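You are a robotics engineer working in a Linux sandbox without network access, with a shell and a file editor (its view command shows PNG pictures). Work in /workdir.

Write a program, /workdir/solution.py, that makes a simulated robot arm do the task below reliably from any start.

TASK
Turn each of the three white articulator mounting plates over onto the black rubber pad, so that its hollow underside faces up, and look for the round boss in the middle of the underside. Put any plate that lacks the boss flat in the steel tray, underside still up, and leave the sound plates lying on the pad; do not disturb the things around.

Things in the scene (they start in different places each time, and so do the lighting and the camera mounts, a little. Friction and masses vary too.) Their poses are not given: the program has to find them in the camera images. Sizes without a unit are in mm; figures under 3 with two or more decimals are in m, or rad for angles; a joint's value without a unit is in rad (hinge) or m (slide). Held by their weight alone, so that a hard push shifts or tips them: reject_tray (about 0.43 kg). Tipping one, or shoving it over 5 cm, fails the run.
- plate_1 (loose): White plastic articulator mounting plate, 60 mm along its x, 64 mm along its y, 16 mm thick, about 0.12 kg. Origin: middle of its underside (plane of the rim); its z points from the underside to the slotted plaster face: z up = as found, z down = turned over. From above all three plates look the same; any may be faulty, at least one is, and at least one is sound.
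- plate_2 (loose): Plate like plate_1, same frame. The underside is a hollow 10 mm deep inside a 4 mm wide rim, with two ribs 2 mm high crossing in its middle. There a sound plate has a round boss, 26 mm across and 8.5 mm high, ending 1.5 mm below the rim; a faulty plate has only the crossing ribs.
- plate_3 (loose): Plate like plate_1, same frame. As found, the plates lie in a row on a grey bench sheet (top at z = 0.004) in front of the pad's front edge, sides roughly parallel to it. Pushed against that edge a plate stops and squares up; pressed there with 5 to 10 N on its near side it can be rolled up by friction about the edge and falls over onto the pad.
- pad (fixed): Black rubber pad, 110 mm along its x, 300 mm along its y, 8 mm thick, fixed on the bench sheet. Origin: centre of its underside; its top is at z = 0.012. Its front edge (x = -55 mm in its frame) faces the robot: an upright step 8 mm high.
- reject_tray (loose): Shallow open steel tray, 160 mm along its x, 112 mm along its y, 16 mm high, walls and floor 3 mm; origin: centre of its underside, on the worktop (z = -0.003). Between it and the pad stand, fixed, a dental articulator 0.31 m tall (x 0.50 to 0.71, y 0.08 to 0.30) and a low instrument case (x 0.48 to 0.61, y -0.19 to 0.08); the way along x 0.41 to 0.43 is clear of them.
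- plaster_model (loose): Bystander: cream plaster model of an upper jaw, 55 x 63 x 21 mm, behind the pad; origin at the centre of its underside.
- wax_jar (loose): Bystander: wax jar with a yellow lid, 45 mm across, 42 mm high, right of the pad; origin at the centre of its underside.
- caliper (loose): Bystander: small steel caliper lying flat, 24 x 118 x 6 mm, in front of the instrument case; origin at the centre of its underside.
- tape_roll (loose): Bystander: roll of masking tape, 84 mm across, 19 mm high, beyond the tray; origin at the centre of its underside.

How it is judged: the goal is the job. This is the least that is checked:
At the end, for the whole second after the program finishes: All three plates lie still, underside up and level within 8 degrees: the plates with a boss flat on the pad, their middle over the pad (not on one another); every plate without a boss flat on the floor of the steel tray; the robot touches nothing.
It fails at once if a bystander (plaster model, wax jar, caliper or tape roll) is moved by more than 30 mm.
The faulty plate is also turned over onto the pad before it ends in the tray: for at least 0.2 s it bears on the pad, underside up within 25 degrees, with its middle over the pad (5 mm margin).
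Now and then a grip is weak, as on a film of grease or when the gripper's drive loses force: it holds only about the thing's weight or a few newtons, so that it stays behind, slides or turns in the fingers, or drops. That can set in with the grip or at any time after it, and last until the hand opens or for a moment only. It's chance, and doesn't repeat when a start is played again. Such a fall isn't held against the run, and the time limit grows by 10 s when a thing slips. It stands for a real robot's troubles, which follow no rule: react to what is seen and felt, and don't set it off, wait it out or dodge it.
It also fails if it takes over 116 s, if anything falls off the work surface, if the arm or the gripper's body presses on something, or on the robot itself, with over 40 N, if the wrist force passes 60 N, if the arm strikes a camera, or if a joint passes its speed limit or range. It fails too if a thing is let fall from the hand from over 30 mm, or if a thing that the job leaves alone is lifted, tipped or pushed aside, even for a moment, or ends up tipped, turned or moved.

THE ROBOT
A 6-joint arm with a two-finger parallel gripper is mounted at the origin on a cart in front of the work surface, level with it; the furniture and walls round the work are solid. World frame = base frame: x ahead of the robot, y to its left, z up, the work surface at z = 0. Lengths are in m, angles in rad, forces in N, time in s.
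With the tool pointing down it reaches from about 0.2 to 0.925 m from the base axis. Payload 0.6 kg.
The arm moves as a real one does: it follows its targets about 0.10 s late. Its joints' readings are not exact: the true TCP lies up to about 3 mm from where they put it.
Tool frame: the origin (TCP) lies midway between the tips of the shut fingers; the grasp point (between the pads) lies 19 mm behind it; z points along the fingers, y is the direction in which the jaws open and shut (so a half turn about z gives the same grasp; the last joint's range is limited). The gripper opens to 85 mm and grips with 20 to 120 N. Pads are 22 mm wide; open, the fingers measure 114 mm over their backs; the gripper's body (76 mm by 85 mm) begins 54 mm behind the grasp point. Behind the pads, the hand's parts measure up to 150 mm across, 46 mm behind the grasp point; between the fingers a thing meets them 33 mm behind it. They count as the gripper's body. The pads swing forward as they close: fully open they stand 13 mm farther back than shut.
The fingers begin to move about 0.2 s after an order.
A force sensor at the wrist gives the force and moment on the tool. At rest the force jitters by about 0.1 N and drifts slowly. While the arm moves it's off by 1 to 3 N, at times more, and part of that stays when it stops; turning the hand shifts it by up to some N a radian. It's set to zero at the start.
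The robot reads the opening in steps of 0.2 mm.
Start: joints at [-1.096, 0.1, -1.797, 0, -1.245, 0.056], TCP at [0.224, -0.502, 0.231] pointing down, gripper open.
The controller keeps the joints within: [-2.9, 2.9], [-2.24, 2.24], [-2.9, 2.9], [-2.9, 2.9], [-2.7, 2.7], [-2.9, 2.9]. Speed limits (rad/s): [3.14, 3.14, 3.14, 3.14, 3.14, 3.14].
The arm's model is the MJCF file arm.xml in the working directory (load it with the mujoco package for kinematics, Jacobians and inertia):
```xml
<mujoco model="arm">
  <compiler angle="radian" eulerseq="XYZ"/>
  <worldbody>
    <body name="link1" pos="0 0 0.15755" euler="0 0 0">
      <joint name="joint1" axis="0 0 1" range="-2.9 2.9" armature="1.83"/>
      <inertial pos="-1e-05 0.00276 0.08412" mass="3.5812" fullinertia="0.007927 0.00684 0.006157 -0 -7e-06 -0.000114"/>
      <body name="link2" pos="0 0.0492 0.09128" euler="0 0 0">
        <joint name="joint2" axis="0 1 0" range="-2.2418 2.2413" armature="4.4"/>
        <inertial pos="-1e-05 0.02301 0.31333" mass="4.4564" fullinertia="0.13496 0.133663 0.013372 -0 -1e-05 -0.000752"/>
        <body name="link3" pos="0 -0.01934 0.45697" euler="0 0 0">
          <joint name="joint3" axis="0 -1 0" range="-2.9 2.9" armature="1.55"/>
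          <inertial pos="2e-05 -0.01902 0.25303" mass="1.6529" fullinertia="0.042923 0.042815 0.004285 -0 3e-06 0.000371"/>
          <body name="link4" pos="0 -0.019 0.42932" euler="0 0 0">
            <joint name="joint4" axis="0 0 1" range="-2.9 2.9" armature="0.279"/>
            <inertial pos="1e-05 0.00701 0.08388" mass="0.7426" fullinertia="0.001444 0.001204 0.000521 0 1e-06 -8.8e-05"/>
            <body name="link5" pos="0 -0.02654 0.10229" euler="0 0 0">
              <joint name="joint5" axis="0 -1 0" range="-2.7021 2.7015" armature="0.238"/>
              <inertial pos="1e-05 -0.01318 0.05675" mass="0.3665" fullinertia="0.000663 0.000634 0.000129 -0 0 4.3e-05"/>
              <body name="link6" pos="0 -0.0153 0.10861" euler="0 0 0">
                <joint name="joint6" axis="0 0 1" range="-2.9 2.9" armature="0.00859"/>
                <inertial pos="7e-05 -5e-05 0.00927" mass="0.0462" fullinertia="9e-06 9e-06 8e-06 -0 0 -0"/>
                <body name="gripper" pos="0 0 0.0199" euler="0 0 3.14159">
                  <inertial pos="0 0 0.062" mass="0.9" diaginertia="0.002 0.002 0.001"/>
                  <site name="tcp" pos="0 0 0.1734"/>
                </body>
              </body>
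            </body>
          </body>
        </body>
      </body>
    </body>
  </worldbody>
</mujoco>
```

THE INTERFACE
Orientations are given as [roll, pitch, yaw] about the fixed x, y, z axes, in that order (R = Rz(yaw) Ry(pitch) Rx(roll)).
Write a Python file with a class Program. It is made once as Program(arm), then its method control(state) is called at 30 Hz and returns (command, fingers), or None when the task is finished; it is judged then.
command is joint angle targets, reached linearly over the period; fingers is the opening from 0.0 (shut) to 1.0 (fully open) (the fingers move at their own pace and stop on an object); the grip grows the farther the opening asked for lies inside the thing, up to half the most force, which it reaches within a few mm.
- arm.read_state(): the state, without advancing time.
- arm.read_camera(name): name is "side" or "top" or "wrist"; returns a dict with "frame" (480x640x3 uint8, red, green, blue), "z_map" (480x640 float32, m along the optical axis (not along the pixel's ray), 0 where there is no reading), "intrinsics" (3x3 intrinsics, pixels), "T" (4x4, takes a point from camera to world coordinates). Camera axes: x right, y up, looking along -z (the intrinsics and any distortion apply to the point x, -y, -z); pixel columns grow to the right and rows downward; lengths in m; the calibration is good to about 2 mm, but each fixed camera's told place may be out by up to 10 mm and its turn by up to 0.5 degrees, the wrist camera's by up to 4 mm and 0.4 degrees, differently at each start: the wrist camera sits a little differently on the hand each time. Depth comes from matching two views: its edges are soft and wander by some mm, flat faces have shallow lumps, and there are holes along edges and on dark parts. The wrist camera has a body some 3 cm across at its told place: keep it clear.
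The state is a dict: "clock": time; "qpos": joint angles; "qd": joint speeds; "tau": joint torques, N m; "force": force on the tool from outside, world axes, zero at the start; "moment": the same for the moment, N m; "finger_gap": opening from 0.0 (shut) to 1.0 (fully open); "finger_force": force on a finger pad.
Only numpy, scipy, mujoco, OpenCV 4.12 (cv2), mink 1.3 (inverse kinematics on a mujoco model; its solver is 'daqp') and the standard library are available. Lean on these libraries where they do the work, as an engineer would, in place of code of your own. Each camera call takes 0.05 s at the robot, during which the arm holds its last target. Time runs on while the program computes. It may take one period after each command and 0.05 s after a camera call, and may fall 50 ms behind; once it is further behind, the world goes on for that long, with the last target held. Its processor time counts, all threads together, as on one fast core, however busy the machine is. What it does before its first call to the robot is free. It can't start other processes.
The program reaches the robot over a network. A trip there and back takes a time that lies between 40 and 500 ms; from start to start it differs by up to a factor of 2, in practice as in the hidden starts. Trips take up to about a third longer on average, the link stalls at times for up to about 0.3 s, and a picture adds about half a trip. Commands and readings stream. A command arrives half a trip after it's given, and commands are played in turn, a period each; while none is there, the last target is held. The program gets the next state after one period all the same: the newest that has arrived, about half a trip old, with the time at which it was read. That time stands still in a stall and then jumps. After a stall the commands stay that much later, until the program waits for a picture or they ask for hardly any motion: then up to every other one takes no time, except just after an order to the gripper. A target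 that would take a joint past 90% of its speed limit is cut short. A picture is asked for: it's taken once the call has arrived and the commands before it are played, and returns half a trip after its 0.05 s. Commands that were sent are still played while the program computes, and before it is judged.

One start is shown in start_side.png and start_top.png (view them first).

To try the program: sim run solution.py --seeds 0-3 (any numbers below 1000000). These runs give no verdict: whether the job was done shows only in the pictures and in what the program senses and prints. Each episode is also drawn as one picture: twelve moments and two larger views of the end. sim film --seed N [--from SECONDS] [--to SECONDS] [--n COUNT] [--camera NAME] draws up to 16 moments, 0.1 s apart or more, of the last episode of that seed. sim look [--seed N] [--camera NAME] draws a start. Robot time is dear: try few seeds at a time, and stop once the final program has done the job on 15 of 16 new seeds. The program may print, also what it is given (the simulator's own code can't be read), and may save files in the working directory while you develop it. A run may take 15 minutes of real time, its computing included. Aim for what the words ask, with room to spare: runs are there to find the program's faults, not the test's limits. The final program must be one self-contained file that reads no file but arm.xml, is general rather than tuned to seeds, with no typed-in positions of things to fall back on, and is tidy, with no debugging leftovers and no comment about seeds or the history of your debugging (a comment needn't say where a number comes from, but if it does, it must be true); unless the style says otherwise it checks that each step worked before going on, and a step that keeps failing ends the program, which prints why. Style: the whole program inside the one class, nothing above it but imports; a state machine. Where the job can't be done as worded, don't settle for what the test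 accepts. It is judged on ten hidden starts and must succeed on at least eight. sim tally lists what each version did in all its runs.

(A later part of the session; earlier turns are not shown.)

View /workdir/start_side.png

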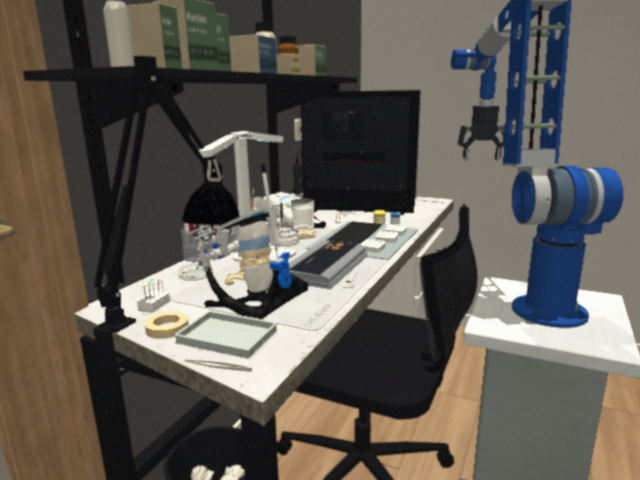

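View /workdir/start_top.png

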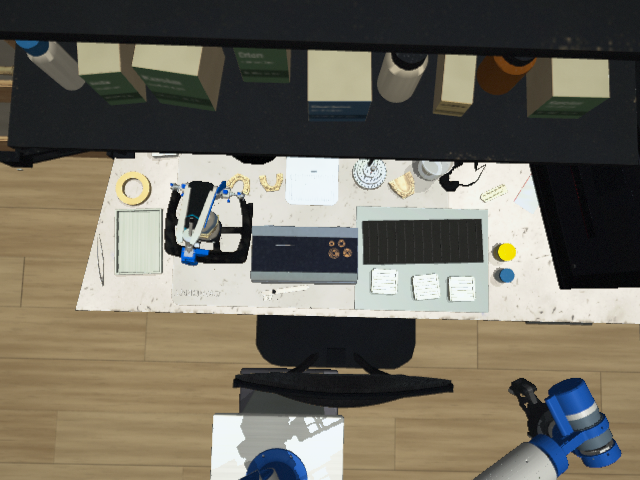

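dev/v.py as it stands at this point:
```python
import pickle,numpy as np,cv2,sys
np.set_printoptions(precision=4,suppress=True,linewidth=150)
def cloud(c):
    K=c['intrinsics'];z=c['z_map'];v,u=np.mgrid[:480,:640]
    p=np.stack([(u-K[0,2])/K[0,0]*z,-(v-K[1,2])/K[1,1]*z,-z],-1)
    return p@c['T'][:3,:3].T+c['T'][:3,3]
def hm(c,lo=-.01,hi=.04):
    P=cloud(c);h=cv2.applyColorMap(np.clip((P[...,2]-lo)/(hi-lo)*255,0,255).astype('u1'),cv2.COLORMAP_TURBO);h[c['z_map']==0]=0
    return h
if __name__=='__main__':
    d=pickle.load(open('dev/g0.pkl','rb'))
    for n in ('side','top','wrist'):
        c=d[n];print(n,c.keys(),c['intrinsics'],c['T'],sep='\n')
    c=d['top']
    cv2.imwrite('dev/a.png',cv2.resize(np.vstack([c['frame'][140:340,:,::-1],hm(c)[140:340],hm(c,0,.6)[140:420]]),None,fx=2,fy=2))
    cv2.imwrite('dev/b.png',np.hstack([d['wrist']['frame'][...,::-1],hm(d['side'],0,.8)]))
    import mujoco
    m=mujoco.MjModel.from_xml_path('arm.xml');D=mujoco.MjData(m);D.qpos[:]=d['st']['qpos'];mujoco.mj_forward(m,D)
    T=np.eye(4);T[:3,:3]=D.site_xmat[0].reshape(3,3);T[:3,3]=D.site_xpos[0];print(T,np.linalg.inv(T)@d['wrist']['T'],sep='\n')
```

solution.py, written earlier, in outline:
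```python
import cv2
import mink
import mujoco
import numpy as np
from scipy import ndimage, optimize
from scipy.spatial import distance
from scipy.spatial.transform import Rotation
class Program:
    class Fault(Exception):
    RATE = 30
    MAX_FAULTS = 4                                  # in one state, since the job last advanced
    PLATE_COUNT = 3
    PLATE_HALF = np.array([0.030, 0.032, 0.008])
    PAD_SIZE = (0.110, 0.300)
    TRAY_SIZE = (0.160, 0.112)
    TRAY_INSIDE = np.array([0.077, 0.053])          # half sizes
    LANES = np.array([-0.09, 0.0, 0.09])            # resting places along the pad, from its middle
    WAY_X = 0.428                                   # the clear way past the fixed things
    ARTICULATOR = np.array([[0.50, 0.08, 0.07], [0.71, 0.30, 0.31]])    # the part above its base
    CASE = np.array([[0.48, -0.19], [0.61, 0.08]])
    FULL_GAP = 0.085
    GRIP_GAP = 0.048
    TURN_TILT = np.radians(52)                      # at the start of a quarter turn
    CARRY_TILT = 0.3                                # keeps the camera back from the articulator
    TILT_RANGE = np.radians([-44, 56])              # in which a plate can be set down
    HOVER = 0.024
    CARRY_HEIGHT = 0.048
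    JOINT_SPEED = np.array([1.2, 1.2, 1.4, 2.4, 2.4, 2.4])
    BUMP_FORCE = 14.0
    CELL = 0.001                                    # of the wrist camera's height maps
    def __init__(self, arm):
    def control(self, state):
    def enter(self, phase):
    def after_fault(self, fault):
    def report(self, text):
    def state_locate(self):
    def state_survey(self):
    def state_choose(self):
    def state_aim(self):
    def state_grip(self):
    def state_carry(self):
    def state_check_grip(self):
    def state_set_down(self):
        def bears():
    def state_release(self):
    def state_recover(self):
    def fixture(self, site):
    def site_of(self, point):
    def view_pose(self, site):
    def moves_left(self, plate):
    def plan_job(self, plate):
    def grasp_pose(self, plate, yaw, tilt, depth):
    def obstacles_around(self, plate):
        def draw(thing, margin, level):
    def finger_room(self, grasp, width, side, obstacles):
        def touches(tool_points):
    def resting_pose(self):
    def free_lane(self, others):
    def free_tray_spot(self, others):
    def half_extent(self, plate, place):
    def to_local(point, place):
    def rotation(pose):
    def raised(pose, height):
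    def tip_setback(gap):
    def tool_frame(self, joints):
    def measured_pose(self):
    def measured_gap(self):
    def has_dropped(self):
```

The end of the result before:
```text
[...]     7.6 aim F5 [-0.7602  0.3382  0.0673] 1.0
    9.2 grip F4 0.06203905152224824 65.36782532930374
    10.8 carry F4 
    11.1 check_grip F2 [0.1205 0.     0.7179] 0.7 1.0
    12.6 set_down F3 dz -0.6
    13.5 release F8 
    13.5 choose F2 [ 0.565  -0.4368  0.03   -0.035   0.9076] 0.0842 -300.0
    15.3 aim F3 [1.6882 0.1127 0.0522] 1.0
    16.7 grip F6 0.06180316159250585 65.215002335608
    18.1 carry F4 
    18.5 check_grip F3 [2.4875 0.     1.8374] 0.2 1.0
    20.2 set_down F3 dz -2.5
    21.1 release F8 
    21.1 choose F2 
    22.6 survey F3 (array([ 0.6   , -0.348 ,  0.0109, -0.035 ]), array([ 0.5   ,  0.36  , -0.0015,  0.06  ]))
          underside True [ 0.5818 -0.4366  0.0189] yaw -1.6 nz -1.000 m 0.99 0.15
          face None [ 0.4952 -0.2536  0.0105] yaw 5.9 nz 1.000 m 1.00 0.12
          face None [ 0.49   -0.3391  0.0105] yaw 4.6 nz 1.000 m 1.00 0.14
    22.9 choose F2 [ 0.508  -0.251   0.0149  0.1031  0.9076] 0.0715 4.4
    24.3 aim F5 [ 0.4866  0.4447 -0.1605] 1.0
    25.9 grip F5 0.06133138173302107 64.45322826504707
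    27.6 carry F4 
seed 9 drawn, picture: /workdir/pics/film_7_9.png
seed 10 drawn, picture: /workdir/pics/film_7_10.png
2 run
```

```bash
cd /workdir; sim film --seed 10 --from 27 --to 27.8 --n 4 --camera side; python - <<'E'
import sys,glob;sys.path[:0]=['dev','.']
from v import *
tr=pickle.load(open('dev/logs/4448381.pkl','rb'))
for ph,st,p,g in tr:
    t=st['clock']
    if 59.3<t<60.3: print('%.2f'%t,ph,st['force'].round(1),p,'%.1f'%(st['finger_gap']*85),st['tau'].round(1))
E
cat dev/base.py - > dev/e1.py <<'E'
    def run(s):
        yield from s.snap('side','side')
        yield from s.move([.48,-.36,.22,0,.15],2)
        yield from s.move([.50,-.36,.24,0.3,1.75],3); yield from s.snap('a')
        yield from s.move([.50,-.36,.24,0.75,1.75],2); yield from s.snap('b')
        yield from s.move([.50,-.42,.24,-.1,1.75],2.5); yield from s.snap('c')
E
sed -i 's/g1.pkl/g2.pkl/' dev/e1.py; sim run dev/e1.py --seeds 10; python - <<'E'
import sys;sys.path.insert(0,'dev')
from v import *
from solution import Program
d=pickle.load(open('dev/g2.pkl','rb'))
cv2.imwrite('dev/a.png',np.vstack([np.hstack([d[k]['frame'][...,::-1] for k in r]) for r in ('ab',('c','side'))]))
P=np.vstack([Program.cloud(d[k])[0] for k in 'abc']);P=P[(P[:,2]>.14)&(P[:,2]<.55)&(P[:,0]>.52)]
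ys=np.arange(.1,-.7,-.02)
for f in (np.min,lambda z:np.max(z[z<.44],initial=0)):
  print('    ',' '.join('%3d'%round(y*100) for y in ys))
  for x in np.arange(.88,.54,-.02):
    Q=P[abs(P[:,0]-x)<.01]
    print('%.2f'%x,' '.join('%3d'%(1e2*f(z)) if len(z)>3 else '  .' for z in [Q[abs(Q[:,1]-y)<.01,2] for y in ys]))
E
```

View /workdir/dev/a.png

```text
picture: /workdir/pics/part_0_10.png
59.38 survey [-1.4  2.1 -2.2] [ 0.5664 -0.3453  0.0476  0.0445 -0.6741] 69.8 [  0.7 -47.4  11.9  -0.6  -1.7  -0.1]
59.40 survey [-1.5  2.3 -2.5] [ 0.5662 -0.3453  0.0484  0.0443 -0.6706] 69.8 [  0.6 -48.1  12.2  -0.6  -1.8  -0.1]
59.41 survey [-1.5  2.2 -2.7] [ 0.5657 -0.3453  0.0499  0.0439 -0.6636] 69.8 [  0.7 -48.1  12.3  -0.6  -1.7  -0.1]
59.44 survey [-1.4  1.7 -2.8] [ 0.5648 -0.3453  0.0525  0.0433 -0.6521] 69.8 [  0.7 -46.6  12.9  -0.7  -1.6  -0.1]
59.48 survey [ 0.3  1.3 -2.1] [ 0.5635 -0.3452  0.0562  0.0424 -0.6352] 69.8 [  0.6 -42.2  13.5  -0.8  -1.4  -0. ]
59.55 survey [-1.3  1.6 -1.4] [ 0.5618 -0.3452  0.0613  0.0411 -0.6125] 69.8 [  0.6 -31.3  11.9  -0.9  -0.8  -0.1]
59.58 survey [-0.6  2.2 -1.1] [ 0.5596 -0.3452  0.0675  0.0396 -0.5842] 69.8 [  0.6 -29.3  11.2  -1.   -0.9  -0.1]
59.61 survey [-0.4  2.3 -0.7] [ 0.5571 -0.3451  0.0749  0.0378 -0.551 ] 69.8 [  0.6 -29.3  10.9  -1.   -0.9  -0.1]
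59.64 survey [-0.7  2.1 -0.5] [ 0.5543 -0.3451  0.0831  0.0358 -0.514 ] 69.8 [  0.5 -31.   11.   -1.   -1.1  -0.1]
59.67 survey [-0.9  2.1 -1. ] [ 0.5513 -0.345   0.0919  0.0337 -0.4743] 69.8 [  0.4 -34.   11.1  -1.1  -1.1  -0.1]
59.71 survey [-0.9  2.2 -1.4] [ 0.5482 -0.3449  0.101   0.0314 -0.433 ] 69.8 [  0.2 -37.2  10.5  -1.1  -1.1  -0. ]
59.74 survey [-0.5  2.5 -1.6] [ 0.545  -0.3449  0.1103  0.0292 -0.3908] 69.8 [ -0.4 -40.4   9.7  -0.9  -0.8  -0.1]
59.77 survey [-0.4  2.5 -2. ] [ 0.5417 -0.3448  0.1198  0.0269 -0.348 ] 69.8 [ -1.6 -45.6   9.   -0.5  -0.6  -0.1]
59.82 survey [-0.2  2.3 -2.1] [ 0.5385 -0.3447  0.1294  0.0245 -0.3047] 69.8 [ -2.5 -53.    7.9  -0.1  -0.5  -0.1]
59.85 survey [ 0.1  2.2 -1.9] [ 0.5351 -0.3447  0.1391  0.0222 -0.2606] 73.4 [ -3.2 -58.9   7.2  -0.2  -0.4  -0.1]
59.88 survey [-0.7  2.2 -2.5] [ 0.5317 -0.3446  0.149   0.0197 -0.2159] 77.6 [ -3.3 -59.6   7.8  -0.3  -0.5  -0.1]
59.91 survey [-0.4  2.6 -1.9] [ 0.5283 -0.3445  0.1591  0.0173 -0.1704] 80.9 [ -1.5 -43.8  12.5  -0.7  -1.2  -0.1]
59.94 survey [-0.2  1.9 -2.5] [ 0.5248 -0.3444  0.1693  0.0148 -0.1243] 84.4 [ -2.7 -51.9   8.2  -0.4  -0.4  -0.1]
59.98 survey [1.2 1.9 0.4] [ 0.5213 -0.3444  0.1795  0.0123 -0.0781] 84.9 [ -1.9 -84.6  19.2   2.3   0.1  -0.1]
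59.98 survey [ 0.2  4.1 -0.3] [ 0.5179 -0.3443  0.1895  0.0099 -0.033 ] 84.9 [ -1.3 -92.1  22.6   2.6   0.1  -0.1]
60.02 recover [ -3.3  12.  -11.1] [ 0.5179 -0.3443  0.1893  0.0099 -0.0341] 84.9 [ -0.4 -97.8  26.7   2.3  -0.1  -0.1]
60.05 recover [-1.   4.8 -3.4] [ 0.5182 -0.3443  0.1882  0.0102 -0.0386] 84.9 [ -1.7 -73.3  14.6  -0.4  -0.5  -0.1]
60.08 recover [-0.5  4.4 -3.6] [ 0.5189 -0.3443  0.1858  0.0108 -0.049 ] 84.9 [ -2.8 -62.2  11.2  -1.2  -0.6  -0.1]
60.10 recover [-0.1  3.8 -1.8] [ 0.5199 -0.3443  0.1818  0.0119 -0.0664] 84.9 [ -3.3 -50.1   8.3  -0.9  -0.6  -0.1]
60.13 recover [ 0.5  3.  -1.3] [ 0.5214 -0.3443  0.1764  0.0133 -0.0898] 84.9 [ -3.  -40.8   7.9  -0.2  -0.5  -0.1]
60.17 recover [-1.5  2.9  0.1] [ 0.5231 -0.3443  0.1702  0.015  -0.1167] 84.9 [ -2.5 -34.9   8.3   0.1  -0.5  -0.1]
60.21 recover [-0.7  2.5  0.2] [ 0.5248 -0.3443  0.1637  0.0167 -0.1446] 84.9 [ -2.2 -31.8   9.5   0.1  -0.4  -0.1]
60.24 recover [-0.2  1.3  0.7] [ 0.5265 -0.3443  0.1573  0.0184 -0.1725] 84.9 [ -2.2 -31.1  10.4  -0.   -0.3  -0.1]
seed 10: ran (14.06 s)
  peaks (forces smoothed over 0.04 s; joint_speed as a share of its limit): {'wrist_N': 0.7, 'joint_speed': 0.41}
seed 10 drawn, picture: /workdir/pics/film_8_10.png
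1 run
      10   8   6   4   2   0  -2  -4  -6  -8 -10 -12 -14 -16 -18 -20 -22 -24 -26 -28 -30 -32 -34 -36 -38 -40 -42 -44 -46 -48 -50 -52 -54 -56 -58 -60 -62 -64 -66 -68
0.88  47  47  47  47  47  47  47  47  47  47  47  47  47  47  47  47  14  14   .   .   .   .   .   .   .   .   .   .  39   .  14  20  23  15   .  14   .   .   .   .
0.86  47  47  47  47  47  47   .  47  47  47  47  47  47   .   .   .   .   .   .   .   .   .   .   .   .   .   .   .  39   .  14  14  14  14   .  14   .   .   .   .
0.84  47  47  47  47  16  14  47  47  47  47  47  47   .   .   .   .   .   .   .   .   .   .   .   .   .   .   .   .  40   .   .   .   .   .   .  14   .   .   .   .
0.82  27  23  26  25  19  14  47  47  47  47   .   .   .   .   .   .   .   .   .   .   .   .   .   .   .   .   .   .  41   .   .   .   .   .   .  14  14   .   .   .
0.80  24  23  22  20  18  14  32  14  14  14  32   .   .   .   .   .   .   .   .   .   .   .   .   .   .   .   .   .  41   .   .   .   .   .   .  31  14   .   .   .
0.78  29  20  20  19  14  14  32  32  33  33  32  32  32  31  31  31  30  30  31   .   .   .   .   .   .   .   .   .  42   .   .   .   .   .   .   .  14   .   .   .
0.76  30  17  16  14  14  47  47   .   .   .   .   .   .   .   .  31  30  30   .   .   .   .   .   .   .   .   .   .   .   .   .   .   .   .   .   .  14   .   .   .
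0.74  16  14  14  14  47  47   .   .   .   .   .   .   .   .   .   .   .   .   .   .   .   .   .   .   .   .   .   .   .   .   .   .   .   .   .   .  14  14   .   .
0.72  47  47  47  47  47  47   .   .   .   .   .   .   .   .   .   .   .   .   .   .   .   .   .   .   .   .   .   .   .   .   .   .   .   .   .   .  14  14   .   .
0.70  47  47  47  47  47   .   .   .   .   .   .   .   .   .   .   .   .   .   .   .   .   .   .   .   .   .   .   .   .   .   .   .   .   .   .   .   .  14   .   .
0.68  47  47  47   .   .   .   .   .   .   .   .   .   .   .   .   .   .   .   .   .   .   .   .   .   .   .   .   .   .   .   .   .   .   .   .   .   .  14   .   .
0.66  47  47   .   .   .   .   .   .   .   .   .   .   .   .   .   .   .   .   .   .   .   .   .   .   .   .   .   .   .   .   .   .   .   .   .   .   .  14   .   .
0.64   .   .   .   .   .   .   .   .   .   .   .   .   .   .   .   .   .   .   .   .   .   .   .   .   .   .   .   .   .   .   .   .   .   .   .   .   .   .   .   .
0.62   .   .   .   .   .   .   .   .   .   .   .   .   .   .   .   .   .   .   .   .   .   .   .   .   .   .   .   .   .   .   .   .   .   .   .   .   .   .   .   .
0.60   .   .   .   .   .   .   .   .   .   .   .   .   .   .   .   .   .   .   .   .   .   .   .   .   .   .   .   .   .   .   .   .   .   .   .   .   .   .   .   .
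0.58   .   .   .   .   .   .   .   .   .   .   .   .   .   .   .   .   .   .   .   .   .   .   .   .   .   .   .   .   .   .   .   .   .   .   .   .   .   .   .   .
0.56   .   .   .   .   .   .   .   .   .   .   .   .   .   .   .   .   .   .   .   .   .   .   .   .   .   .   .   .   .   .   .   .   .   .   .   .   .   .   .   .
      10   8   6   4   2   0  -2  -4  -6  -8 -10 -12 -14 -16 -18 -20 -22 -24 -26 -28 -30 -32 -34 -36 -38 -40 -42 -44 -46 -48 -50 -52 -54 -56 -58 -60 -62 -64 -66 -68
0.88   0   0   0   0   0   0   0   0   0   0   0   0   0   0   0   0  14  16   .   .   .   .   .   .   .   .   .   .  39   .  19  22  23  18   .  43   .   .   .   .
0.86   0   0   0   0   0   0   .   0   0   0   0   0   0   .   .   .   .   .   .   .   .   .   .   .   .   .   .   .  40   .  19  22  18  14   .  43   .   .   .   .
0.84   0   0   0   0  21  26   0   0   0   0   0   0   .   .   .   .   .   .   .   .   .   .   .   .   .   .   .   .  41   .   .   .   .   .   .  43   .   .   .   .
0.82  27  29  30  29  27  27   0   0   0   0   .   .   .   .   .   .   .   .   .   .   .   .   .   .   .   .   .   .  41   .   .   .   .   .   .  43  43   .   .   .
0.80  29  30  30  31  31  32  33  34  34  34  34   .   .   .   .   .   .   .   .   .   .   .   .   .   .   .   .   .  42   .   .   .   .   .   .  43  43   .   .   .
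0.78  32  32  32  33  33  33  33  34  34  34  34  33  33  33  32  32  32  32  31   .   .   .   .   .   .   .   .   .  42   .   .   .   .   .   .   .  43   .   .   .
0.76  31  31  20  20  19   0   0   .   .   .   .   .   .   .   .  32  32  32   .   .   .   .   .   .   .   .   .   .   .   .   .   .   .   .   .   .  43   .   .   .
0.74  16  17  17  17   0   0   .   .   .   .   .   .   .   .   .   .   .   .   .   .   .   .   .   .   .   .   .   .   .   .   .   .   .   .   .   .  42  37   .   .
0.72   0   0   0   0   0   0   .   .   .   .   .   .   .   .   .   .   .   .   .   .   .   .   .   .   .   .   .   .   .   .   .   .   .   .   .   .  42  42   .   .
0.70   0   0   0   0   0   .   .   .   .   .   .   .   .   .   .   .   .   .   .   .   .   .   .   .   .   .   .   .   .   .   .   .   .   .   .   .   .  41   .   .
0.68   0   0   0   .   .   .   .   .   .   .   .   .   .   .   .   .   .   .   .   .   .   .   .   .   .   .   .   .   .   .   .   .   .   .   .   .   .  40   .   .
0.66   0   0   .   .   .   .   .   .   .   .   .   .   .   .   .   .   .   .   .   .   .   .   .   .   .   .   .   .   .   .   .   .   .   .   .   .   .  34   .   .
0.64   .   .   .   .   .   .   .   .   .   .   .   .   .   .   .   .   .   .   .   .   .   .   .   .   .   .   .   .   .   .   .   .   .   .   .   .   .   .   .   .
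0.62   .   .   .   .   .   .   .   .   .   .   .   .   .   .   .   .   .   .   .   .   .   .   .   .   .   .   .   .   .   .   .   .   .   .   .   .   .   .   .   .
0.60   .   .   .   .   .   .   .   .   .   .   .   .   .   .   .   .   .   .   .   .   .   .   .   .   .   .   .   .   .   .   .   .   .   .   .   .   .   .   .   .
0.58   .   .   .   .   .   .   .   .   .   .   .   .   .   .   .   .   .   .   .   .   .   .   .   .   .   .   .   .   .   .   .   .   .   .   .   .   .   .   .   .
0.56   .   .   .   .   .   .   .   .   .   .   .   .   .   .   .   .   .   .   .   .   .   .   .   .   .   .   .   .   .   .   .   .   .   .   .   .   .   .   .   .
```

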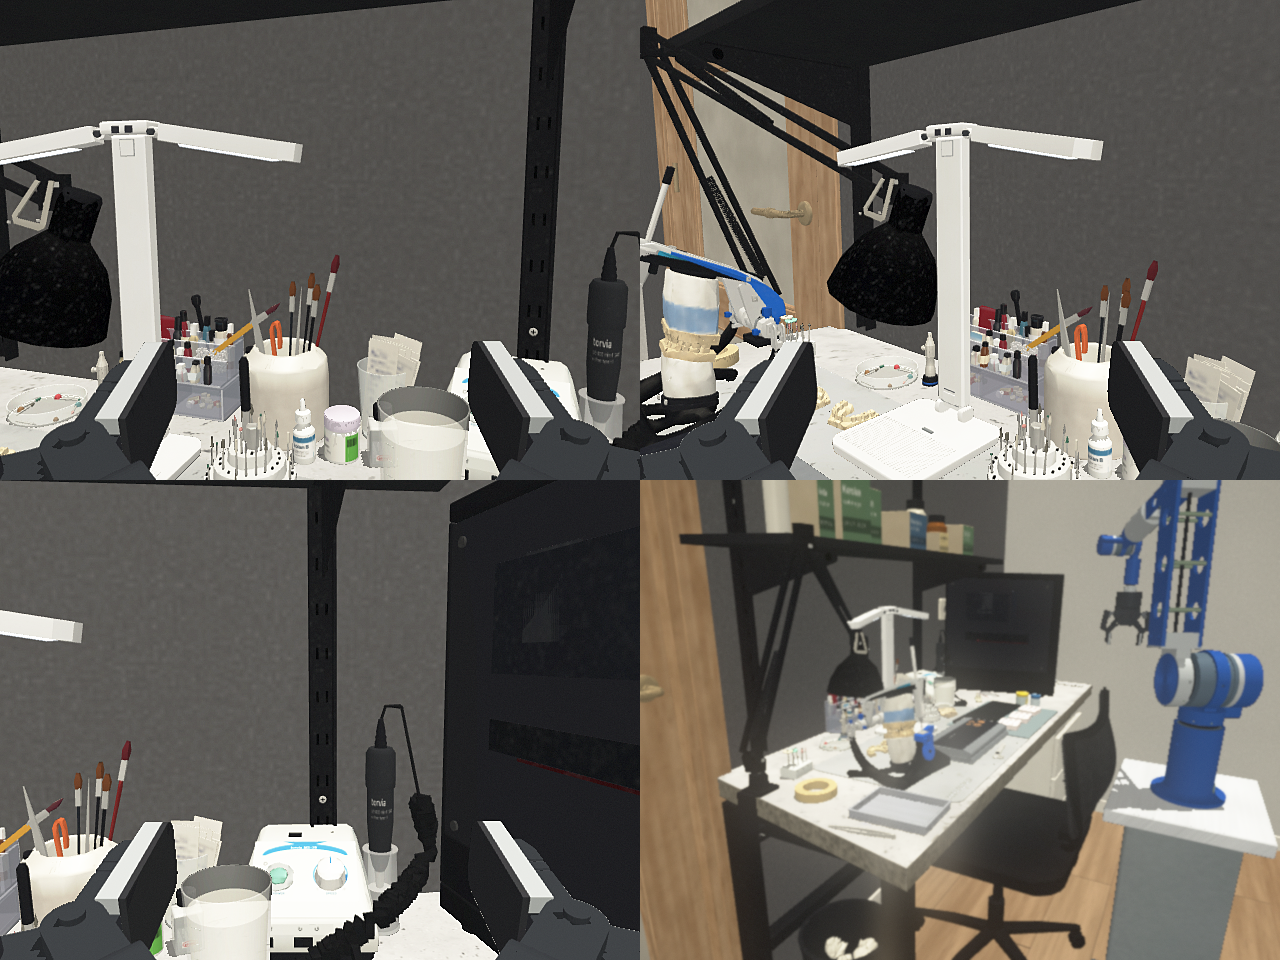

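```bash
cd /workdir; cat dev/base.py - > dev/e1.py <<'E'
    def run(s):
        yield from s.move([.27,-.25,.30,0,.1],2); yield from s.snap('a')
        yield from s.move([.27,0.,.30,0,.1],2); yield from s.snap('b')
        yield from s.move([.33,.15,.25,0,1.2],3); yield from s.snap('c')
        yield from s.move([.33,.25,.25,0,0],3)
        yield from s.move([.3,.5,.12,0,0],2); yield from s.snap('s1','side'); yield from s.snap('t1','top')
        yield from s.move([.42,.1,.1,0,0],2); yield from s.snap('s2','side'); yield from s.snap('t2','top')
E
sed -i 's/g1.pkl/g3.pkl/; s/\[.33,.15,.25,0,1.2\]/[.36,.3,.25,-.1,1.1]/; s/\[.33,.25,.25,0,0\]/[.33,.35,.25,0,0]/' dev/e1.py; sim run dev/e1.py --seeds 10; python - <<'E'
import sys;sys.path.insert(0,'dev')
from v import *
from solution import Program
import mujoco
m=mujoco.MjModel.from_xml_path('arm.xml');D=mujoco.MjData(m)
tr=pickle.load(open('dev/logs/4448381.pkl','rb'))
for ph,st,p,g in tr:
    if 59.75<st['clock']<60.2: D.qpos[:]=st['qpos'];mujoco.mj_forward(m,D);print(st['clock'],st['qd'].round(2),D.body('link5').xpos)
d=pickle.load(open('dev/g3.pkl','rb'))
I=[]
for b in ('link4','link5'):
  ims=[np.full((480,640,3),255,'u1') for _ in 'ab']
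  for im in ims:im[0::40]=200;im[:,0::40]=200;im[240]=100;im[:,320]=100
  for k,col in zip(('s1','s2','t1','t2'),((0,0,0),(255,0,0),(0,0,255),(0,160,0))):
    D.qpos[:]=d[k]['st']['qpos'];mujoco.mj_forward(m,D)
    P=(Program.cloud(d[k])[0]-D.body(b).xpos)@D.body(b).xmat.reshape(3,3)-[0,0,.05];P=P[np.all(abs(P)<[.119,.119,.159],1)]
    for j in (0,1):ims[j][(240-P[:,j]*2000).astype(int),(320+P[:,2]*2000).astype(int)]=col
  I.append(np.hstack(ims))
cv2.imwrite('dev/a.png',np.vstack([np.hstack([d[k]['frame'][...,::-1] for k in ('a','s1')])]+I))
P=np.vstack([Program.cloud(d[k])[0] for k in 'ab']);P=P[(P[:,2]>.0)&(P[:,2]<.2)]
ys=np.arange(-.1,-.4,-.02)
print('    ',' '.join('%3d'%round(y*100) for y in ys))
for x in np.arange(.3,.17,-.01):
    print('%.2f'%x,' '.join('%3d'%(1e3*np.max(P[(abs(P[:,0]-x)<.005)&(abs(P[:,1]-y)<.01),2],initial=0)) for y in ys))
E
```

View /workdir/dev/a.png

```text
seed 10: ran (21.23 s)
  peaks (forces smoothed over 0.04 s; joint_speed as a share of its limit): {'wrist_N': 1.46, 'joint_speed': 0.36}
seed 10 drawn, picture: /workdir/pics/film_9_10.png
1 run
59.775 [-0.   -0.04 -0.06 -0.    0.05 -0.01] [ 0.7586 -0.3222  0.281 ]
59.8167 [-0.02 -0.13 -0.15  0.04  0.15 -0.02] [ 0.7573 -0.3221  0.2818]
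59.85 [-0.04 -0.24 -0.25  0.1   0.25 -0.03] [ 0.7552 -0.3221  0.2837]
59.8833 [-0.06 -0.38 -0.36  0.14  0.35 -0.04] [ 0.7519 -0.3222  0.2873]
59.9083 [-0.07 -0.43 -0.38  0.14  0.35 -0.04] [ 0.7487 -0.3225  0.2912]
59.9417 [-0.08 -0.47 -0.41  0.14  0.36 -0.06] [ 0.7442 -0.3228  0.2972]
59.975 [-0.13 -0.51 -0.7   0.11  0.49 -0.08] [ 0.7378 -0.3232  0.3007]
59.9833 [-0.13 -0.54 -0.74  0.05  0.54 -0.09] [ 0.7358 -0.3233  0.3014]
60.0167 [-0.16 -0.75 -0.77  0.2   0.74 -0.12] [ 0.7268 -0.324   0.3058]
60.05 [-0.18 -0.98 -0.76  0.48  0.8  -0.15] [ 0.717 -0.325  0.317]
60.075 [-0.2  -1.11 -0.76  0.44  0.84 -0.17] [ 0.7091 -0.3257  0.3285]
60.1 [-0.22 -1.18 -0.81  0.4   0.87 -0.2 ] [ 0.7005 -0.3264  0.3415]
60.1333 [-0.24 -1.24 -0.86  0.38  0.9  -0.23] [ 0.6878 -0.3272  0.3592]
60.1667 [-0.26 -1.25 -0.89  0.42  0.91 -0.26] [ 0.674  -0.328   0.3764]
     -10 -12 -14 -16 -18 -20 -22 -24 -26 -28 -30 -32 -34 -36 -38 -40
0.30   0   0   0   0   0   0   0   0   0   0   0   0   0   0   0   0
0.29   0   0   0   0   0   0   0   0   0   0   0   0   0   0   0   0
0.28   0   0   0   0   0   0   0   0   0   0   0   0   0   0   0   0
0.27   0   0   0   0   0   0   0   0   0   0   0   0   0   0   0   0
0.26   0   0   0   0   0   0   0   0   0   0   0   0   0 107 110   0
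0.25   0   0   0   0   0   0   0   0   0   0   0  96 101 125 127   0
0.24   0   0   0   0   0   0   0   0  85  89 112 116 121 123 125 120
0.23  94  78  79  94  96  99 101 102 105 108 112 114 115   0   0   0
0.22  98  96  96  96  97  99 101 102 102 103   0   0   0   0   0   0
0.21  90  92  91  91  92  91   0   0   0   0   0   0   0   0   0   0
0.20   0   0   0   0   0   0   0   0   0   0   0   0   0   0   0   0
0.19   0   0   0   0   0   0   0   0   0   0   0   0   0   0   0   0
0.18   0   0   0   0   0   0   0   0   0   0   0   0   0   0   0   0
```

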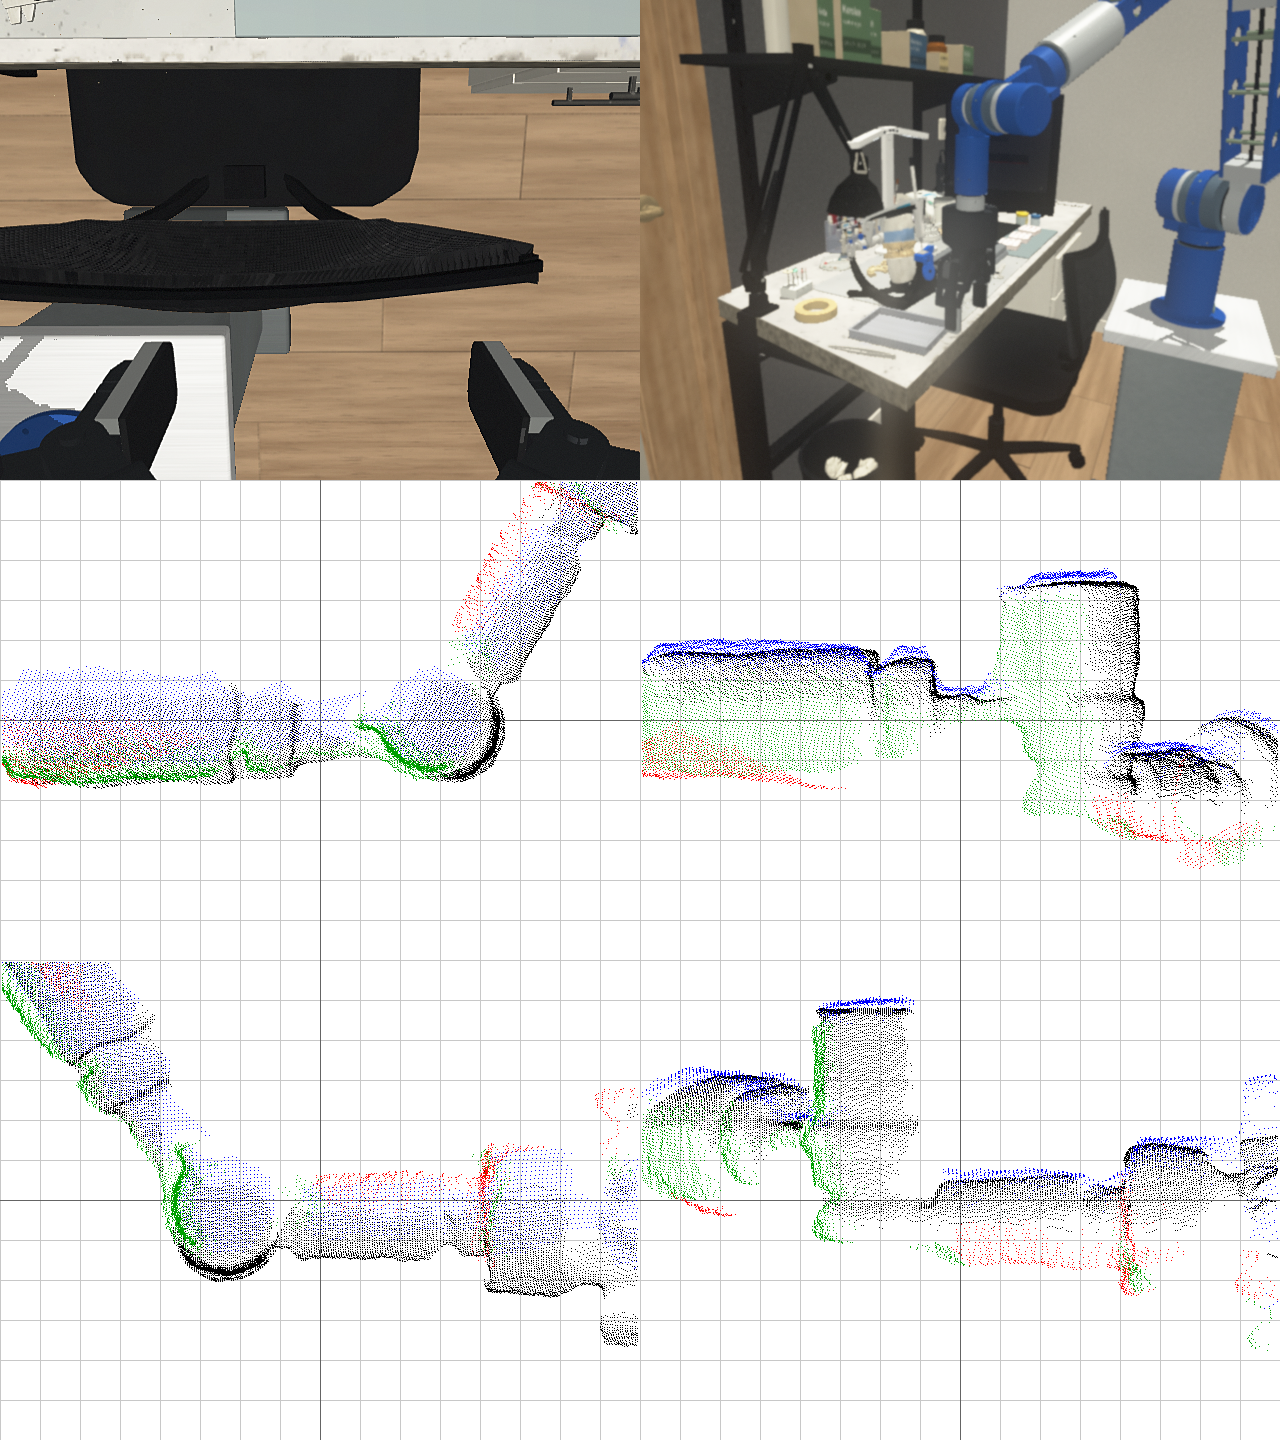

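```bash
cd /workdir; cat > dev/clear.py <<'E'
import sys,glob,os;sys.path[:0]=['dev','.']
from v import *
from solution import Program
import mujoco
from scipy.spatial import cKDTree
m=mujoco.MjModel.from_xml_path('arm.xml');D=mujoco.MjData(m)
E=[]
for f,ks in (('g1','abf'),('g2','abc'),('g3','abc')):
    d=pickle.load(open('dev/%s.pkl'%f,'rb'))
    for k in ks:
        c=d[k];P=Program.cloud(c,2)[0];D.qpos[:]=c['st']['qpos'];mujoco.mj_kinematics(m,D)
        L=(P-D.site_xpos[0])@D.site_xmat[0].reshape(3,3)
        E.append(P[(P[:,2]>.03)&~((L[:,2]<.01)&(abs(L[:,0])<.05)&(abs(L[:,1])<.1))][::3])
E.append(np.mgrid[.65:.9:.005,-.62:.45:.005,.47:.471].reshape(3,-1).T)
P=Program.cloud(pickle.load(open('dev/g3.pkl','rb'))['t1'])[0];E.append(P[(P[:,1]<-.6)&(P[:,0]>.42)&(P[:,2]>.06)])
E=np.vstack(E);E=E[np.unique(np.round(E/.003),axis=0,return_index=True)[1]];T=cKDTree(E);E=E[T.query(E,6)[0][:,-1]<.008];T=cKDTree(E)
a=np.linspace(0,6.28,16)
parts={'wrist':('link5',np.array([[r*np.cos(t),y,r*np.sin(t)] for t in a for r in (.034,) for y in np.linspace(-.03,.098,10)]),0),
'l5':('link5',np.array([[0,-.0153,z] for z in np.linspace(.02,.12,6)]),.027),
'fore':('link4',np.array([[0,0,z] for z in np.linspace(-.35,.05,15)]),.037),
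'body':('gripper',np.array([[.04*np.cos(t),.043*np.sin(t),z] for t in a for z in (0,.05,.1)]+[[x,y,.115] for x in(-.015,.015) for y in (-.072,.072)]),0),
'cam':('gripper',np.array([[.08,0,.03]]),.021)}
def clear(q):
    D.qpos[:]=q;mujoco.mj_kinematics(m,D);r={}
    for k,(b,p,rad) in parts.items():
        dd,i=T.query(D.body(b).xpos+p@D.body(b).xmat.reshape(3,3).T,distance_upper_bound=.12);j=dd.argmin()
        r[k]=(min(dd[j]-rad,.099),tuple(E[i[j]%len(E)].round(2).tolist()))
    return r
fmt=lambda r:' '.join('%s %d%s'%(k,v[0]*1e3,v[1:] if v[0]<.03 else '') for k,v in r.items())
if __name__=='__main__':
    for f in sys.argv[1:]:
        tr=pickle.load(open('dev/logs/%s.pkl'%f,'rb'));R=[{k:v+(round(st['clock']),) for k,v in clear(st['qpos']).items()} for _,st,_,_ in tr[::2]]
        print(f,fmt({k:min(r[k] for r in R) for k in parts}))
E
python dev/clear.py 4448381 4711891; python - <<'E'
import sys;sys.path[:0]=['dev','.']
from clear import *
s=Program(None);q0=np.array([-1.096,.1,-1.797,0,-1.245,.056])
def ev(n,x,z,yaw,t):
    R=[]
    for y in (-.245,-.27,-.345,-.37,-.445):
        q=s.solve(np.array([x,y,z,yaw,0]),q0)
        for u in np.linspace(0,np.radians(t),15):q=s.solve(np.array([x,y,z,yaw,u]),q)
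        R.append(clear(q))
    print(n,x,yaw,t,fmt({k:min(r[k] for r in R) for k in parts}))
for t in(50,52,54):
  for x in(.47,.5):ev('pick',x,.01,-.05,t)
for yaw in(0,.4,.55,.7,.85):
  for t in (-36,-38,-43):ev('stand',.57,.055,yaw,t)
for yaw in(.55,.7):
  for t in (62,66):ev('regrasp',.585,.034,yaw,t)
for yaw in(-.08,0,.2):
  for t in (-24,-28,-33):ev('lay',.58,.04,yaw,t)
E
```

```text
4448381 wrist 0((0.77, -0.24, 0.31), 15) l5 22((0.77, -0.24, 0.31), 15) fore 10((0.65, -0.28, 0.47), 62) body 18((0.6, -0.18, 0.03), 23) cam 0((0.74, -0.35, 0.1), 57)
4711891 wrist 0((0.77, -0.22, 0.31), 29) l5 29((0.77, -0.25, 0.31), 32) fore 20((0.77, -0.22, 0.31), 32) body 19((0.5, -0.18, 0.03), 35) cam 9((0.73, -0.36, 0.09), 54)
pick 0.47 -0.05 50 wrist 44 l5 28((0.25, -0.37, 0.13),) fore 99 body 53 cam 99
pick 0.5 -0.05 50 wrist 46 l5 47 fore 99 body 32 cam 99
pick 0.47 -0.05 52 wrist 37 l5 20((0.25, -0.37, 0.13),) fore 99 body 52 cam 99
pick 0.5 -0.05 52 wrist 36 l5 38 fore 99 body 32 cam 99
pick 0.47 -0.05 54 wrist 30 l5 12((0.25, -0.37, 0.12),) fore 99 body 52 cam 99
pick 0.5 -0.05 54 wrist 27((0.25, -0.37, 0.13),) l5 30 fore 99 body 32 cam 99
stand 0.57 0 -36 wrist 0((0.77, -0.24, 0.31),) l5 16((0.77, -0.24, 0.31),) fore 17((0.77, -0.22, 0.32),) body 60 cam 10((0.73, -0.37, 0.1),)
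stand 0.57 0 -38 wrist 1((0.77, -0.22, 0.32),) l5 13((0.77, -0.24, 0.31),) fore 9((0.77, -0.22, 0.31),) body 58 cam 5((0.73, -0.37, 0.1),)
stand 0.57 0 -43 wrist 3((0.78, -0.25, 0.31),) l5 20((0.77, -0.24, 0.31),) fore -4((0.77, -0.22, 0.31),) body 54 cam -8((0.73, -0.37, 0.1),)
stand 0.57 0.4 -36 wrist 5((0.77, -0.21, 0.32),) l5 28((0.77, -0.22, 0.31),) fore 33 body 57 cam 20((0.74, -0.38, 0.1),)
stand 0.57 0.4 -38 wrist 2((0.77, -0.21, 0.31),) l5 26((0.77, -0.22, 0.31),) fore 26((0.77, -0.24, 0.31),) body 56 cam 15((0.74, -0.38, 0.1),)
stand 0.57 0.4 -43 wrist 2((0.79, -0.08, 0.24),) l5 31 fore 15((0.77, -0.23, 0.31),) body 51 cam 4((0.74, -0.38, 0.1),)
stand 0.57 0.55 -36 wrist 15((0.77, -0.23, 0.31),) l5 39 fore 47 body 57 cam 25((0.73, -0.37, 0.1),)
stand 0.57 0.55 -38 wrist 11((0.77, -0.24, 0.31),) l5 35 fore 42 body 56 cam 20((0.73, -0.37, 0.1),)
stand 0.57 0.55 -43 wrist 3((0.77, -0.24, 0.31),) l5 32 fore 32 body 51 cam 10((0.73, -0.37, 0.1),)
stand 0.57 0.7 -36 wrist 26((0.77, -0.24, 0.31),) l5 48 fore 67 body 57 cam 38
stand 0.57 0.7 -38 wrist 22((0.77, -0.23, 0.31),) l5 45 fore 62 body 55 cam 34
stand 0.57 0.7 -43 wrist 16((0.77, -0.24, 0.31),) l5 43 fore 51 body 51 cam 27((0.73, -0.36, 0.09),)
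stand 0.57 0.85 -36 wrist 45 l5 65 fore 99 body 57 cam 55
stand 0.57 0.85 -38 wrist 39 l5 62 fore 78 body 55 cam 52
stand 0.57 0.85 -43 wrist 35 l5 58 fore 70 body 49 cam 48
regrasp 0.585 0.55 62 wrist 59 l5 65 fore 99 body 9((0.57, -0.54, 0.04),) cam 99
regrasp 0.585 0.55 66 wrist 61 l5 58 fore 99 body 5((0.57, -0.54, 0.04),) cam 99
regrasp 0.585 0.7 62 wrist 24((0.49, -0.69, 0.23),) l5 59 fore 99 body 16((0.57, -0.54, 0.04),) cam 99
regrasp 0.585 0.7 66 wrist 23((0.48, -0.69, 0.21),) l5 50 fore 99 body 9((0.49, -0.54, 0.04),) cam 99
lay 0.58 -0.08 -24 wrist 10((0.77, -0.18, 0.32),) l5 48 fore 59 body 55 cam 27((0.74, -0.36, 0.1),)
lay 0.58 -0.08 -28 wrist 1((0.77, -0.22, 0.32),) l5 35 fore 40 body 53 cam 16((0.74, -0.36, 0.1),)
lay 0.58 -0.08 -33 wrist 0((0.78, -0.24, 0.31),) l5 25((0.77, -0.24, 0.31),) fore 17((0.77, -0.24, 0.31),) body 51 cam 1((0.74, -0.36, 0.1),)
lay 0.58 0 -24 wrist 4((0.77, -0.25, 0.31),) l5 46 fore 60 body 54 cam 26((0.73, -0.37, 0.1),)
lay 0.58 0 -28 wrist 2((0.77, -0.24, 0.32),) l5 32 fore 41 body 52 cam 15((0.73, -0.37, 0.1),)
lay 0.58 0 -33 wrist 0((0.77, -0.24, 0.32),) l5 21((0.77, -0.23, 0.31),) fore 20((0.77, -0.22, 0.31),) body 49 cam 1((0.73, -0.37, 0.1),)
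lay 0.58 0.2 -24 wrist 9((0.77, -0.24, 0.32),) l5 49 fore 62 body 52 cam 30
lay 0.58 0.2 -28 wrist 2((0.77, -0.23, 0.31),) l5 34 fore 46 body 50 cam 19((0.74, -0.35, 0.1),)
lay 0.58 0.2 -33 wrist 1((0.77, -0.23, 0.31),) l5 22((0.77, -0.23, 0.31),) fore 25((0.77, -0.24, 0.32),) body 47 cam 5((0.74, -0.35, 0.1),)
```

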